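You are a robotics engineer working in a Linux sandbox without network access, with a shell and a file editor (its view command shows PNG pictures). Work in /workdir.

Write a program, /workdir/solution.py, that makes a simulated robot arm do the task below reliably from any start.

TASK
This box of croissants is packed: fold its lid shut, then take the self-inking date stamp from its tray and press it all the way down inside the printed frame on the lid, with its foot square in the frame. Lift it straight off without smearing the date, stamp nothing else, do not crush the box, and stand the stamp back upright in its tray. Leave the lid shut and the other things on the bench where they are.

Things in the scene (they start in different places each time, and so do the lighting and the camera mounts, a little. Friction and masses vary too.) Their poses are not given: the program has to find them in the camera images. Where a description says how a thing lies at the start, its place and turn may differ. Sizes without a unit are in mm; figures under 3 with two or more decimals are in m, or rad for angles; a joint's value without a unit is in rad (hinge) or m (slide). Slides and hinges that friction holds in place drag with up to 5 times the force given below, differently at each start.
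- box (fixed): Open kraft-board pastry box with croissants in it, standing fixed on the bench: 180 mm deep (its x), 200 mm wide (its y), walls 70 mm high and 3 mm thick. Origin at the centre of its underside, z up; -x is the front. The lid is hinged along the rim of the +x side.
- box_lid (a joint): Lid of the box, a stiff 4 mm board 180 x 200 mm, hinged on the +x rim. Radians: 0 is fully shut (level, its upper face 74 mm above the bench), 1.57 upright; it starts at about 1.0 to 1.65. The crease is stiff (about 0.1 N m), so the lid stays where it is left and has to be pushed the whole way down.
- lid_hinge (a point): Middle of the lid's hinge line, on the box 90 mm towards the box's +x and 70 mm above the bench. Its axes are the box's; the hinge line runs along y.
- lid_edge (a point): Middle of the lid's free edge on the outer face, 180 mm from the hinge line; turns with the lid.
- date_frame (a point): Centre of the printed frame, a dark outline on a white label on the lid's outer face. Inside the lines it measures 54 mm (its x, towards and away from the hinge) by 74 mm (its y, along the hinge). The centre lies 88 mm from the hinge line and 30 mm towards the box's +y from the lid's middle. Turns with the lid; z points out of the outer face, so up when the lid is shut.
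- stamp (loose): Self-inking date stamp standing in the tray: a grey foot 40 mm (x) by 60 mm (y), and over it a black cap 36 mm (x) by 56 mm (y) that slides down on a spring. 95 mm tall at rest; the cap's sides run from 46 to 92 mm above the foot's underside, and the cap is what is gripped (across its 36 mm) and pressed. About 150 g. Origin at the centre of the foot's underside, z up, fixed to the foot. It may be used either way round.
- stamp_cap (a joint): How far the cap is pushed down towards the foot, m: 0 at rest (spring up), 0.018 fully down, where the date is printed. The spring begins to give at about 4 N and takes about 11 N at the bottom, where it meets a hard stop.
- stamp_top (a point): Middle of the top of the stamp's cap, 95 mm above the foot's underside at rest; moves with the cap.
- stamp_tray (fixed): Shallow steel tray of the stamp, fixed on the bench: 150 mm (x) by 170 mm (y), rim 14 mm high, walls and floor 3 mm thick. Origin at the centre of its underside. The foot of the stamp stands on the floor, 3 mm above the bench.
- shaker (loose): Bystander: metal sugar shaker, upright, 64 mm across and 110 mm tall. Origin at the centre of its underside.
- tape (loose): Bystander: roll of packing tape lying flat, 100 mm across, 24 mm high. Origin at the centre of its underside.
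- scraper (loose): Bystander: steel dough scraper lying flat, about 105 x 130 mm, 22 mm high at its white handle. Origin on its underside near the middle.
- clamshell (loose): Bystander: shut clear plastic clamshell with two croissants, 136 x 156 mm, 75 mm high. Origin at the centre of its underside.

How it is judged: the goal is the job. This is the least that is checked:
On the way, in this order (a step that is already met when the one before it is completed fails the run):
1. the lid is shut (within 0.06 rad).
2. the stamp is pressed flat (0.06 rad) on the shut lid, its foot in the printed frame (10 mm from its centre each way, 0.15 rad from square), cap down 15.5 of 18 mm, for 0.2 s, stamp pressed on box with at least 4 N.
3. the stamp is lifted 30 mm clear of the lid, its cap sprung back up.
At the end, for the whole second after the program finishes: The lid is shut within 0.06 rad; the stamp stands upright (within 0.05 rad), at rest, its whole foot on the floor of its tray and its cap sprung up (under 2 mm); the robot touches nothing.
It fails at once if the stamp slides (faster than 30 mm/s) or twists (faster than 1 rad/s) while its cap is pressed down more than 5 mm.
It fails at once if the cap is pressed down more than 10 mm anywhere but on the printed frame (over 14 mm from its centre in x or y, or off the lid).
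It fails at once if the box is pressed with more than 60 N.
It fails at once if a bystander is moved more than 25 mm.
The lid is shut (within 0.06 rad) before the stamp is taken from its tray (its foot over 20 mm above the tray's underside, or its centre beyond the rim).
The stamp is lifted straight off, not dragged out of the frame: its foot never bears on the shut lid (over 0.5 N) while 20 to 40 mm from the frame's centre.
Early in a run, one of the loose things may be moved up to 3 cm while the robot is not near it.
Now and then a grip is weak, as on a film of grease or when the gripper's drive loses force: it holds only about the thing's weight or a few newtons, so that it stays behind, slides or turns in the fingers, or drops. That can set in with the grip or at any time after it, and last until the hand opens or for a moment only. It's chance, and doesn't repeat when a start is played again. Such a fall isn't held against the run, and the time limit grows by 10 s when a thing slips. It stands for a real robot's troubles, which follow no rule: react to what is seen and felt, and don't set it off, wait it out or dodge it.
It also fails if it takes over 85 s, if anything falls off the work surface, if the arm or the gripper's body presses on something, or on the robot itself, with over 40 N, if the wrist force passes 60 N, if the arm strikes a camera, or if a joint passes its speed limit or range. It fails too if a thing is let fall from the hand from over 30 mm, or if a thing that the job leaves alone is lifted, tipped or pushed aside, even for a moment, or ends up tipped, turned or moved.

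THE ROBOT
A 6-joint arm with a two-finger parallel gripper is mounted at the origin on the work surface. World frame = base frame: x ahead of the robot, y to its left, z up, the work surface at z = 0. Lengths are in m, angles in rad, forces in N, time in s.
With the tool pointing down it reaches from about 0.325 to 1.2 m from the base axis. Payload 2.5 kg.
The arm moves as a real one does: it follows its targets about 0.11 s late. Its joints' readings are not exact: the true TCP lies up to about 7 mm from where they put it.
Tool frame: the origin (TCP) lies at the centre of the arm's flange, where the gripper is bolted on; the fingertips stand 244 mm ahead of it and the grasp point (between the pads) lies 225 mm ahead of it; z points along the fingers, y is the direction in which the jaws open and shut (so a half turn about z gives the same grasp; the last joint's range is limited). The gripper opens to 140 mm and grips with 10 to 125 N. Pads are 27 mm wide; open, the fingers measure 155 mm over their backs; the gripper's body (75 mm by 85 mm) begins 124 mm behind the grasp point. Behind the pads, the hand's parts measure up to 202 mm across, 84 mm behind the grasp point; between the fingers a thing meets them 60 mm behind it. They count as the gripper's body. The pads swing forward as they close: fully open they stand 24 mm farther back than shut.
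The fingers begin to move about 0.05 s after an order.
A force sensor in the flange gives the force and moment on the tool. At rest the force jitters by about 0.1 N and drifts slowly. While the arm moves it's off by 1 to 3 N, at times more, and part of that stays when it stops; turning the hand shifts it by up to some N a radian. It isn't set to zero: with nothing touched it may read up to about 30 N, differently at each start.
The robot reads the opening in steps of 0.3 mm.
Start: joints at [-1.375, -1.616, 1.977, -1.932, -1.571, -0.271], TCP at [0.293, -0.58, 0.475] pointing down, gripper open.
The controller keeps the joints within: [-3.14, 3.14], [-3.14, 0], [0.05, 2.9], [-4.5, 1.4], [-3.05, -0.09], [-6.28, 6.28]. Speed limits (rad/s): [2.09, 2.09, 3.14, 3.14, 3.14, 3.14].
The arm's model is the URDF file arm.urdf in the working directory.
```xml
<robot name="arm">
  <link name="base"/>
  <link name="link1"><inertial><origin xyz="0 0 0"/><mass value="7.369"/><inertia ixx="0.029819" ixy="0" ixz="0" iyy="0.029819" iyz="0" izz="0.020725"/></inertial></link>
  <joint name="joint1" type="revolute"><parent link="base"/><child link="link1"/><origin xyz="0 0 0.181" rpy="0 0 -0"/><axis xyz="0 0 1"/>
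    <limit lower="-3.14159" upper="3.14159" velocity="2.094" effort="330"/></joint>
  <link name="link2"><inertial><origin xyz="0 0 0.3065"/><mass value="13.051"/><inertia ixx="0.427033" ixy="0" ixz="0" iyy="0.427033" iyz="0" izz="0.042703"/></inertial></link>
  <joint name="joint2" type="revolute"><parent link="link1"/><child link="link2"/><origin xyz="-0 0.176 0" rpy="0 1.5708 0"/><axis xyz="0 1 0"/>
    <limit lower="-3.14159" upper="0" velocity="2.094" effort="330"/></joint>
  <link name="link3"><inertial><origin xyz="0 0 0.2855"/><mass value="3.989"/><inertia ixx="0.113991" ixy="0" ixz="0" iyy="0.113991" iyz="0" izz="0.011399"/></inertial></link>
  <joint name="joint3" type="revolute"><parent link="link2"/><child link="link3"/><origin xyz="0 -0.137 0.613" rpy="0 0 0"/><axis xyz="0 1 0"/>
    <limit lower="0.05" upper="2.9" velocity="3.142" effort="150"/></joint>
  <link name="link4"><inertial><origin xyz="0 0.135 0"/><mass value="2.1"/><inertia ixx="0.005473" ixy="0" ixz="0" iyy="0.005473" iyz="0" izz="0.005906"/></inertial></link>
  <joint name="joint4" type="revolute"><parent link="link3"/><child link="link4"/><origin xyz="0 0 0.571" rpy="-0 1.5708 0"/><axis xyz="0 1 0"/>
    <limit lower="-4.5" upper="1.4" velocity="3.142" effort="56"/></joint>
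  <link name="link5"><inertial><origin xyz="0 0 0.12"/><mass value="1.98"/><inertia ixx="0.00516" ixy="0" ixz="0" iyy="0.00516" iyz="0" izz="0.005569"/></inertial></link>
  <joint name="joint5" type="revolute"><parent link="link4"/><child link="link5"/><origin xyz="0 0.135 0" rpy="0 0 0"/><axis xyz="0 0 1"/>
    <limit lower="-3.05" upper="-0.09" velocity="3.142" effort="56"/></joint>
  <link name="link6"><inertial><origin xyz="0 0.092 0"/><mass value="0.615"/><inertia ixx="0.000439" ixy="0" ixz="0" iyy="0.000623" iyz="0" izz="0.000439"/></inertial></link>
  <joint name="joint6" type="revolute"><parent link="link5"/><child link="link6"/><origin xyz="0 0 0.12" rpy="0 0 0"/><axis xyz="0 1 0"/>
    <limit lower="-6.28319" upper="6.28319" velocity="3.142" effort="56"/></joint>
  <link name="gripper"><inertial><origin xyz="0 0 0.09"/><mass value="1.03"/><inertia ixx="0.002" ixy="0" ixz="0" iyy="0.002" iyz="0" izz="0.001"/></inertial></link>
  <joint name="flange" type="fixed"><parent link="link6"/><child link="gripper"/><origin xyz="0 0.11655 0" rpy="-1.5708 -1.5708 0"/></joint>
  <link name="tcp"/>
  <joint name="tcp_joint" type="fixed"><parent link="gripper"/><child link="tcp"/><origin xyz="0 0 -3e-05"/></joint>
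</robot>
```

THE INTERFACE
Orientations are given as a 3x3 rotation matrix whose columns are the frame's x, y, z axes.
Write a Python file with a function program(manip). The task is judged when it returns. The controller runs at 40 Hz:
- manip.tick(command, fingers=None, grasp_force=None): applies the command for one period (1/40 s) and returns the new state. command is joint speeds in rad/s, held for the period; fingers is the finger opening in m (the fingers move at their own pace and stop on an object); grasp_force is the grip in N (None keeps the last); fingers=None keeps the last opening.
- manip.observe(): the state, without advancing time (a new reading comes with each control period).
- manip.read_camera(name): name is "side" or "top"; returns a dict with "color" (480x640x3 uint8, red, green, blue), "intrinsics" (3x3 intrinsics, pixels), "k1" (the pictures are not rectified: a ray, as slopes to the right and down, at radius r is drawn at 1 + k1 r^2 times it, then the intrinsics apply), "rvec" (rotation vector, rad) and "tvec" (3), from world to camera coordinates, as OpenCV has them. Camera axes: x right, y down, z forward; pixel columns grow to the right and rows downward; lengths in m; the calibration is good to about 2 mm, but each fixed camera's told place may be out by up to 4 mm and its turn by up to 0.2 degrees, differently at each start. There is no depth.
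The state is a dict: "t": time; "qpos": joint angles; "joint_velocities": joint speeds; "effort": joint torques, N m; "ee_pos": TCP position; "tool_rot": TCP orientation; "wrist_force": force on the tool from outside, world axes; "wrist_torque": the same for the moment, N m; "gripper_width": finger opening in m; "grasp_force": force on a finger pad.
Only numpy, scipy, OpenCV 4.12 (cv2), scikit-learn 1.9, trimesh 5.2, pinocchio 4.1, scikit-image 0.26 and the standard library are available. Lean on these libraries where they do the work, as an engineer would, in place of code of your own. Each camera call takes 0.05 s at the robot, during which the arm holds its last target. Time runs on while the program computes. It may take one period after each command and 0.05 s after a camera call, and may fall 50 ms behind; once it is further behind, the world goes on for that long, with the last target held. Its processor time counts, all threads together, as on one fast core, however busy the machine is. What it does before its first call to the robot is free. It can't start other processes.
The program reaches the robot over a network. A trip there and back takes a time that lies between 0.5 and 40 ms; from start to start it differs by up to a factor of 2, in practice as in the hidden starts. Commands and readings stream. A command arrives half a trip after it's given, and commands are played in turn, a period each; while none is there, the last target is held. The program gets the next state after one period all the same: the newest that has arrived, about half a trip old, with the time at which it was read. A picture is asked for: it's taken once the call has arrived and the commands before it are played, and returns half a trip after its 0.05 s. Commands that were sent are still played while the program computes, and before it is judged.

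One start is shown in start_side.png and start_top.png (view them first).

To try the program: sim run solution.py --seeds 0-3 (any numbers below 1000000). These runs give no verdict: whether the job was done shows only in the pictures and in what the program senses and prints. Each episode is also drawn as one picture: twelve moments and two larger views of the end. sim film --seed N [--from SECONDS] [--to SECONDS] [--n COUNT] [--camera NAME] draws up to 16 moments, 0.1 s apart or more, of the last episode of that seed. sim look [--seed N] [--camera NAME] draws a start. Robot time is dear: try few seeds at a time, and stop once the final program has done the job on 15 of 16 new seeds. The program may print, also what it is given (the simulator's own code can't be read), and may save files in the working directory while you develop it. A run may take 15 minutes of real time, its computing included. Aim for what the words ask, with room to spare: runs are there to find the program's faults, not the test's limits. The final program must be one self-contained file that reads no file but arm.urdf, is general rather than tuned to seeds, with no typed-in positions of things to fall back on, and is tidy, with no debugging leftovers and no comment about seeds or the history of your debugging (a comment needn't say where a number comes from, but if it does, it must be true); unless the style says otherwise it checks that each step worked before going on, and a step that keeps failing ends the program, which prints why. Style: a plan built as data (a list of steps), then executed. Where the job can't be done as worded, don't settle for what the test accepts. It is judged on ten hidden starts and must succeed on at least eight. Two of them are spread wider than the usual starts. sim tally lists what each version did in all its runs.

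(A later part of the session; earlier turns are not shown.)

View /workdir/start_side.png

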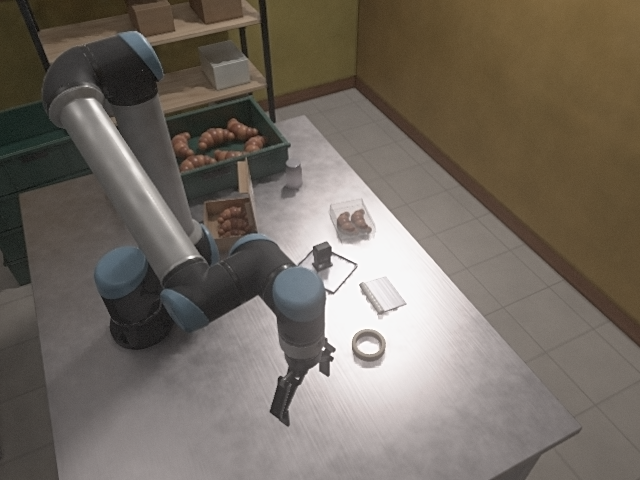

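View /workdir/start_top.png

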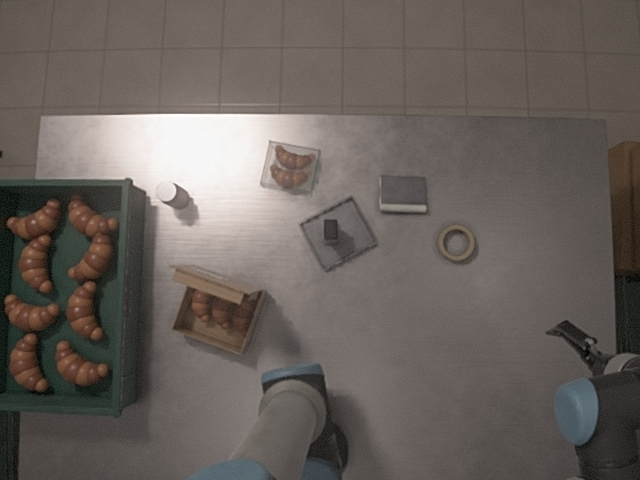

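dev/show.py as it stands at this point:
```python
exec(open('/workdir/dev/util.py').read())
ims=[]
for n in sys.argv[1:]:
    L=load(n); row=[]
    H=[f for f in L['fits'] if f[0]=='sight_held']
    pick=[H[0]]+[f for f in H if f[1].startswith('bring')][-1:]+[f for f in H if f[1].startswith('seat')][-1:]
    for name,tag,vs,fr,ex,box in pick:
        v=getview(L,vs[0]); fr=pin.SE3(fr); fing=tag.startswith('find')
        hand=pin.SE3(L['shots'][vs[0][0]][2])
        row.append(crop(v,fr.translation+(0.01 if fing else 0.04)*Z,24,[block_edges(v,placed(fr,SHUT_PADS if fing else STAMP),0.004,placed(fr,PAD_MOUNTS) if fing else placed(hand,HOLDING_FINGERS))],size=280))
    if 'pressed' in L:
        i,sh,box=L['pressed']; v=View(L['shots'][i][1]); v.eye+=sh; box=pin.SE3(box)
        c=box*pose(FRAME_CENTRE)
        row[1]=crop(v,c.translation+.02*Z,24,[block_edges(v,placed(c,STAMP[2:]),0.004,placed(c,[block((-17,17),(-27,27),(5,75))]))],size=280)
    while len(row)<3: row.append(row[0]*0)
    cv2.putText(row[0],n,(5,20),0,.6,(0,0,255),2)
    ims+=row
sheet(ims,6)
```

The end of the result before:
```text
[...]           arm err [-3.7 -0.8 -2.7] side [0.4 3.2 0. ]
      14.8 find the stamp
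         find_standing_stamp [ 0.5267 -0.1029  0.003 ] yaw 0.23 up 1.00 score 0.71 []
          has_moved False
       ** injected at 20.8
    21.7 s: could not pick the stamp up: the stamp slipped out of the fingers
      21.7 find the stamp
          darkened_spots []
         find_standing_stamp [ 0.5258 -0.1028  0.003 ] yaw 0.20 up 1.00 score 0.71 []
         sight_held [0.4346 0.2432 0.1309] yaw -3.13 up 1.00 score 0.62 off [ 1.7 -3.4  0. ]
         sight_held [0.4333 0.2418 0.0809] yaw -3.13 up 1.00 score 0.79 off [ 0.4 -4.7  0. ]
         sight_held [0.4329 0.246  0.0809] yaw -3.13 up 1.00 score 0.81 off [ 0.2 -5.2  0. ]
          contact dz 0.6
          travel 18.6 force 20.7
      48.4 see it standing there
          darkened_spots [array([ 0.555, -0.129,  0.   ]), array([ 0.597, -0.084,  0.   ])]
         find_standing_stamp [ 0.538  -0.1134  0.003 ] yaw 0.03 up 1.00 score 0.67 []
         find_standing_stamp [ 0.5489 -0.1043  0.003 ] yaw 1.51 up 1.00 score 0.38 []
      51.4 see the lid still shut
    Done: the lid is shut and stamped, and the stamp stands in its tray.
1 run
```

```bash
cd /workdir; python dev/show.py e_16 f_17 f_18 f_19 h_20 c_1 a_10 g_12; sim run solution.py --seeds 1000-1007
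```

View /workdir/pics/z.png

```text
seed 1000: ran (43.13 s, 2.17 s of it while the program computed)
  peaks (forces smoothed over 0.04 s; joint_speed as a share of its limit): {'wrist_N': 20.95, 'joint_speed': 0.74}
  printed:
    Done: the lid is shut and stamped, and the stamp stands in its tray.
seed 1001: ran (44.79 s, 2.21 s of it while the program computed)
  peaks (forces smoothed over 0.04 s; joint_speed as a share of its limit): {'wrist_N': 20.09, 'joint_speed': 0.74}
  printed:
    Done: the lid is shut and stamped, and the stamp stands in its tray.
seed 1002: ran (44.27 s, 2.17 s of it while the program computed)
  peaks (forces smoothed over 0.04 s; joint_speed as a share of its limit): {'wrist_N': 20.51, 'joint_speed': 0.73}
  printed:
    Done: the lid is shut and stamped, and the stamp stands in its tray.
seed 1003: ran (44.71 s, 2.5 s of it while the program computed)
  peaks (forces smoothed over 0.04 s; joint_speed as a share of its limit): {'wrist_N': 22.51, 'joint_speed': 0.73}
  printed:
    Done: the lid is shut and stamped, and the stamp stands in its tray.
seed 1004: ran (43.32 s, 1.51 s of it while the program computed)
  peaks (forces smoothed over 0.04 s; joint_speed as a share of its limit): {'wrist_N': 22.59, 'joint_speed': 0.74}
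  printed:
    Done: the lid is shut and stamped, and the stamp stands in its tray.
seed 1005: ran (43.68 s, 2.2 s of it while the program computed)
  peaks (forces smoothed over 0.04 s; joint_speed as a share of its limit): {'wrist_N': 21.28, 'joint_speed': 0.73}
  printed:
    Done: the lid is shut and stamped, and the stamp stands in its tray.
seed 1006: ran (43.4 s, 2.32 s of it while the program computed)
  peaks (forces smoothed over 0.04 s; joint_speed as a share of its limit): {'wrist_N': 23.17, 'joint_speed': 0.73}
  printed:
    Done: the lid is shut and stamped, and the stamp stands in its tray.
seed 1007: ran (44.77 s, 2.06 s of it while the program computed)
  peaks (forces smoothed over 0.04 s; joint_speed as a share of its limit): {'wrist_N': 21.28, 'joint_speed': 0.73}
  printed:
    Done: the lid is shut and stamped, and the stamp stands in its tray.
seed 1000 drawn, picture: /workdir/pics/film_52_1000.png
seed 1001 drawn, picture: /workdir/pics/film_52_1001.png
seed 1002 drawn, picture: /workdir/pics/film_52_1002.png
seed 1003 drawn, picture: /workdir/pics/film_52_1003.png
seed 1004 drawn, picture: /workdir/pics/film_52_1004.png
seed 1005 drawn, picture: /workdir/pics/film_52_1005.png
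seed 1006 drawn, picture: /workdir/pics/film_52_1006.png
seed 1007 drawn, picture: /workdir/pics/film_52_1007.png
8 run
```

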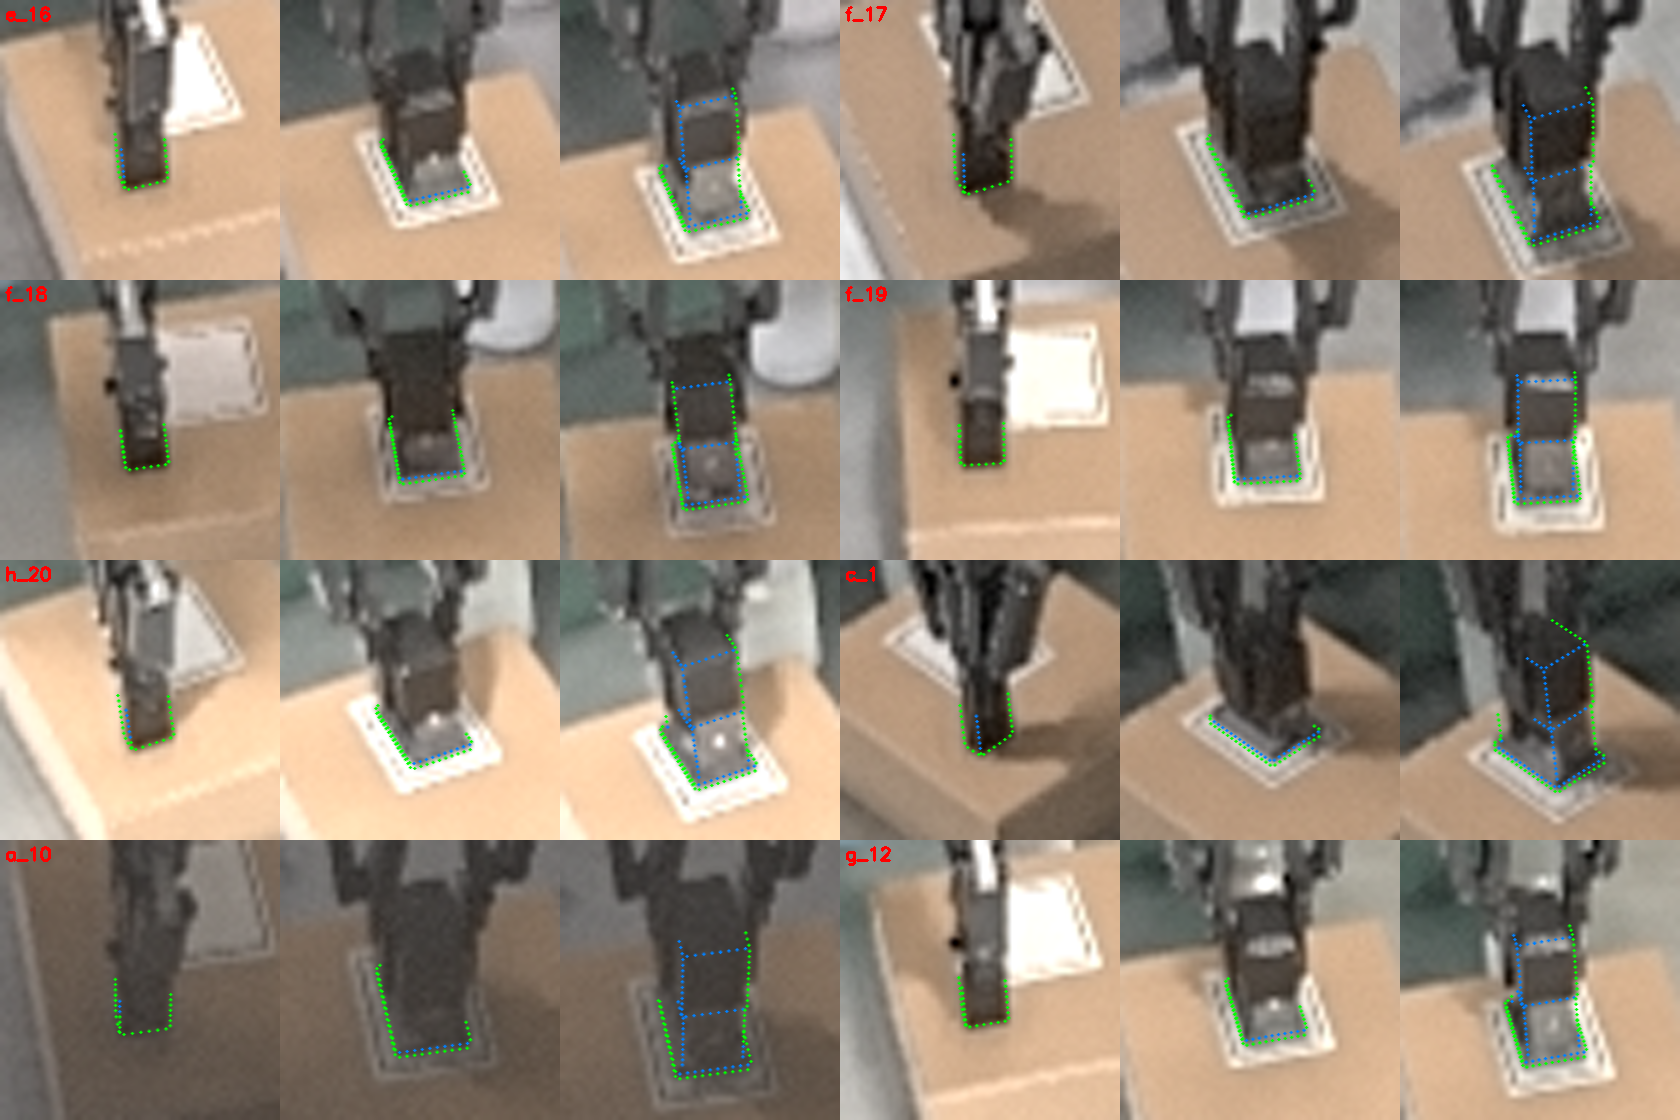

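```bash
cd /workdir; sim run solution.py --seeds 1008-1015 | grep -v -e drawn -e printed; python - <<'E'
import cv2,glob,numpy as np
ims=[]
for s in range(1000,1016):
    im=cv2.imread(sorted(glob.glob(f'pics/film_*_{s}.png'))[-1])[675:,:600][90:370,100:520].copy()
    cv2.putText(im,str(s),(5,18),0,.6,(0,255,255),2); ims.append(im)
cv2.imwrite('pics/z.png',np.vstack([np.hstack(ims[i:i+4]) for i in range(0,16,4)]))
E
sim tally solution.py | tail -8; python -m pyflakes solution.py 2>&1 | head; awk 'length>120' solution.py; wc -l solution.py
```

View /workdir/pics/z.png

```text
seed 1008: ran (43.93 s, 2.33 s of it while the program computed)
  peaks (forces smoothed over 0.04 s; joint_speed as a share of its limit): {'wrist_N': 22.29, 'joint_speed': 0.73}
    Done: the lid is shut and stamped, and the stamp stands in its tray.
seed 1009: ran (44.63 s, 2.78 s of it while the program computed)
  peaks (forces smoothed over 0.04 s; joint_speed as a share of its limit): {'wrist_N': 22.65, 'joint_speed': 0.74}
    Done: the lid is shut and stamped, and the stamp stands in its tray.
seed 1010: ran (45.91 s, 2.67 s of it while the program computed)
  peaks (forces smoothed over 0.04 s; joint_speed as a share of its limit): {'wrist_N': 21.4, 'joint_speed': 0.73}
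    Done: the lid is shut and stamped, and the stamp stands in its tray.
seed 1011: ran (43.5 s, 2.49 s of it while the program computed)
  peaks (forces smoothed over 0.04 s; joint_speed as a share of its limit): {'wrist_N': 21.4, 'joint_speed': 0.74}
    Done: the lid is shut and stamped, and the stamp stands in its tray.
seed 1012: ran (44.7 s, 1.57 s of it while the program computed)
  peaks (forces smoothed over 0.04 s; joint_speed as a share of its limit): {'wrist_N': 22.18, 'joint_speed': 0.73}
    Done: the lid is shut and stamped, and the stamp stands in its tray.
seed 1013: ran (42.13 s, 1.31 s of it while the program computed)
  peaks (forces smoothed over 0.04 s; joint_speed as a share of its limit): {'wrist_N': 22.36, 'joint_speed': 0.74}
    Done: the lid is shut and stamped, and the stamp stands in its tray.
seed 1014: ran (44.49 s, 1.58 s of it while the program computed)
  peaks (forces smoothed over 0.04 s; joint_speed as a share of its limit): {'wrist_N': 21.49, 'joint_speed': 0.73}
    Done: the lid is shut and stamped, and the stamp stands in its tray.
seed 1015: ran (44.66 s, 2.08 s of it while the program computed)
  peaks (forces smoothed over 0.04 s; joint_speed as a share of its limit): {'wrist_N': 22.68, 'joint_speed': 0.73}
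    Done: the lid is shut and stamped, and the stamp stands in its tray.
8 run
version 12, dev/rec.py: 2 runs, on seeds 17-18; peak wrist force 24 N, highest fall 0 mm, largest shift of a thing to be left alone 0 mm
version 13, dev/rec.py: 2 runs, on seeds 3-4; peak wrist force 46 N, highest fall 13 mm, largest shift of a thing to be left alone 2 mm
version 14, dev/rec.py: 1 runs, on seeds 1; peak wrist force 22 N, highest fall 24 mm, largest shift of a thing to be left alone 0 mm
version 15, dev/rec.py: 1 runs, on seeds 16; peak wrist force 23 N, highest fall 14 mm, largest shift of a thing to be left alone 0 mm
version 16, dev/rec.py: 1 runs, on seeds 12; peak wrist force 20 N, highest fall 23 mm, largest shift of a thing to be left alone 0 mm
version 17, dev/rec.py: 1 runs, on seeds 19; peak wrist force 19 N, highest fall 11 mm, largest shift of a thing to be left alone 0 mm
version 18, dev/rec.py: 1 runs, on seeds 20; peak wrist force 23 N, highest fall 0 mm, largest shift of a thing to be left alone 0 mm
version 19, solution.py as it stands: 16 runs, on seeds 1000-1015; peak wrist force 23 N, highest fall 0 mm, largest shift of a thing to be left alone 0 mm
1022 solution.py
```

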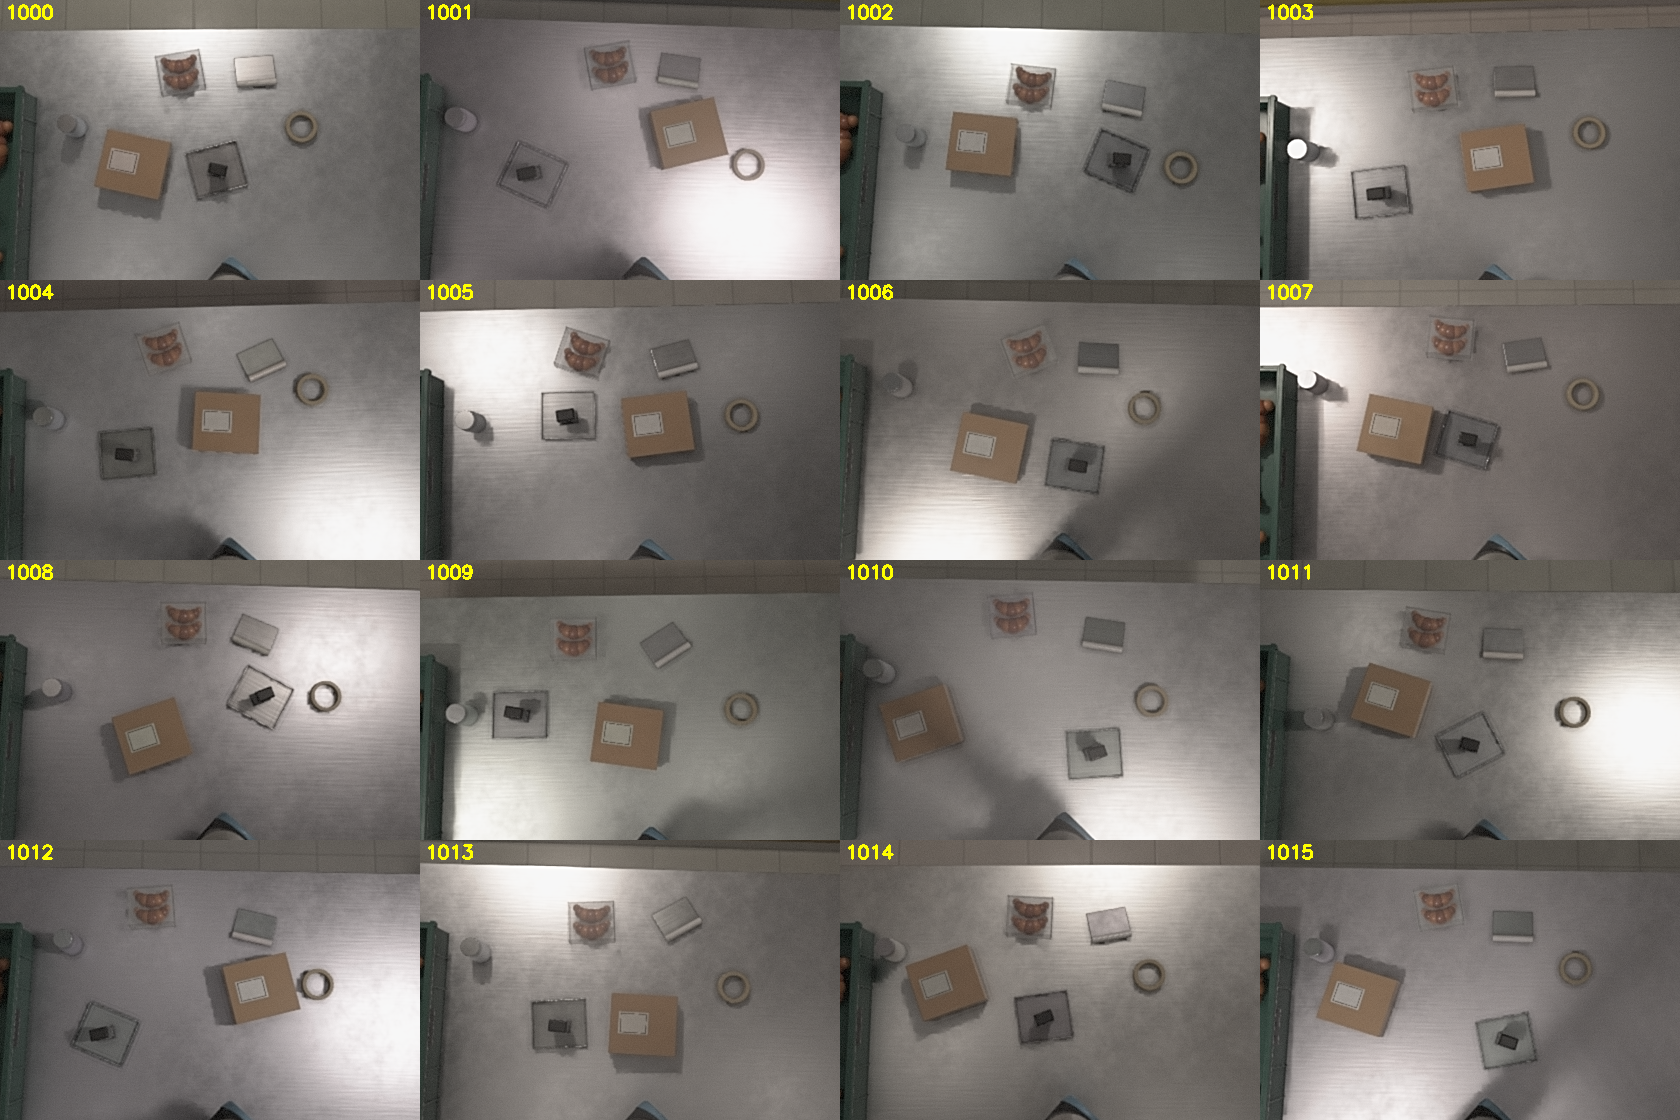

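```bash
cd /workdir; sim tally; grep -oP '^\s*def \w+' solution.py | sort | uniq -d; grep -n -i -E 'seed|debug|pickle|open\(' solution.py; sed -n '/^# -* the job/,/def view/p' solution.py
```

```text
versions 1-7: 26 runs
version 8, dev/rec.py: 4 runs, on seeds 10-13; peak wrist force 23 N, highest fall 91 mm, largest shift of a thing to be left alone 0 mm
version 9, dev/rec.py: 2 runs, on seeds 14-15; peak wrist force 23 N, highest fall 24 mm, largest shift of a thing to be left alone 0 mm
version 10, dev/rec.py: 2 runs, on seeds 12-13; peak wrist force 21 N, highest fall 23 mm, largest shift of a thing to be left alone 0 mm
version 11, dev/rec.py: 1 runs, on seeds 16; peak wrist force 23 N, highest fall 2 mm, largest shift of a thing to be left alone 0 mm
version 12, dev/rec.py: 2 runs, on seeds 17-18; peak wrist force 24 N, highest fall 0 mm, largest shift of a thing to be left alone 0 mm
version 13, dev/rec.py: 2 runs, on seeds 3-4; peak wrist force 46 N, highest fall 13 mm, largest shift of a thing to be left alone 2 mm
version 14, dev/rec.py: 1 runs, on seeds 1; peak wrist force 22 N, highest fall 24 mm, largest shift of a thing to be left alone 0 mm
version 15, dev/rec.py: 1 runs, on seeds 16; peak wrist force 23 N, highest fall 14 mm, largest shift of a thing to be left alone 0 mm
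version 16, dev/rec.py: 1 runs, on seeds 12; peak wrist force 20 N, highest fall 23 mm, largest shift of a thing to be left alone 0 mm
version 17, dev/rec.py: 1 runs, on seeds 19; peak wrist force 19 N, highest fall 11 mm, largest shift of a thing to be left alone 0 mm
version 18, dev/rec.py: 1 runs, on seeds 20; peak wrist force 23 N, highest fall 0 mm, largest shift of a thing to be left alone 0 mm
version 19, solution.py as it stands: 16 runs, on seeds 1000-1015; peak wrist force 23 N, highest fall 0 mm, largest shift of a thing to be left alone 0 mm
    def __init__
    def scorer
# ---------------------------------------------------------------- the job
VIEW_SWING = -0.95      # turn of the base from the start that clears both cameras' views
HIGH = 0.32             # hand height that clears the open lid
CARRY = 0.20            # hand height at which a held stamp clears the bystanders
GRIP_HEIGHT = 0.069     # grasp point above the underside of the foot
GRIP_FORCE = 50
JAW_MARGIN = 0.028      # opening beyond the cap's width
BACK_OFF = 0.058        # drawn back this far, the fingertips are clear of the cap
PUSH_RADIUS = 0.14      # fingertips from the hinge
LID_AJAR = 0.04
HOVER = 0.007           # foot above the lid while it is lined up
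SLIP_DEPTH = 0.0023     # a foot that lands this far from its expected height has slipped
SLIP_SHIFT = 0.013      # so has one that is seen this far from where it should hang
PRESS_FORCE = 18
MIN_SCORE = {"box": 0.45, "lid": 0.35, "tray": 0.3, "stamp": 0.3, "held": 0.3}


class Job:
    """What is known of the scene, and the steps that change it."""

    def __init__(self, manip):
        self.manip = manip
        self.arm = Arm(manip)
        self.viewpoint = at_height(pose(rotation=turn(VIEW_SWING * Z)) * self.arm.target, HIGH)
        self.side_shift = np.zeros(3)
        self.views = None           # both cameras, while nothing has moved since
        self.reference = None       # the top view with the lid shut and the stamp not yet touched
        self.lid_touch = None       # the side view and the hand's pose, fingertips on the shut lid
        self.box = self.lid_angle = self.tray = self.stamp = None
        self.in_hand = None         # the stamp's pose in the hand, while it is held
        self.grip_width = None
        self.contact = None         # the hand's pose as the foot met the lid
        self.hanging_force = None   # the upward wrist force with the stamp hanging free
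        self.approached = False     # whether the hand has been near the stamp
        self.stamped = False

    # ---- helpers
    def view(self, name):
```

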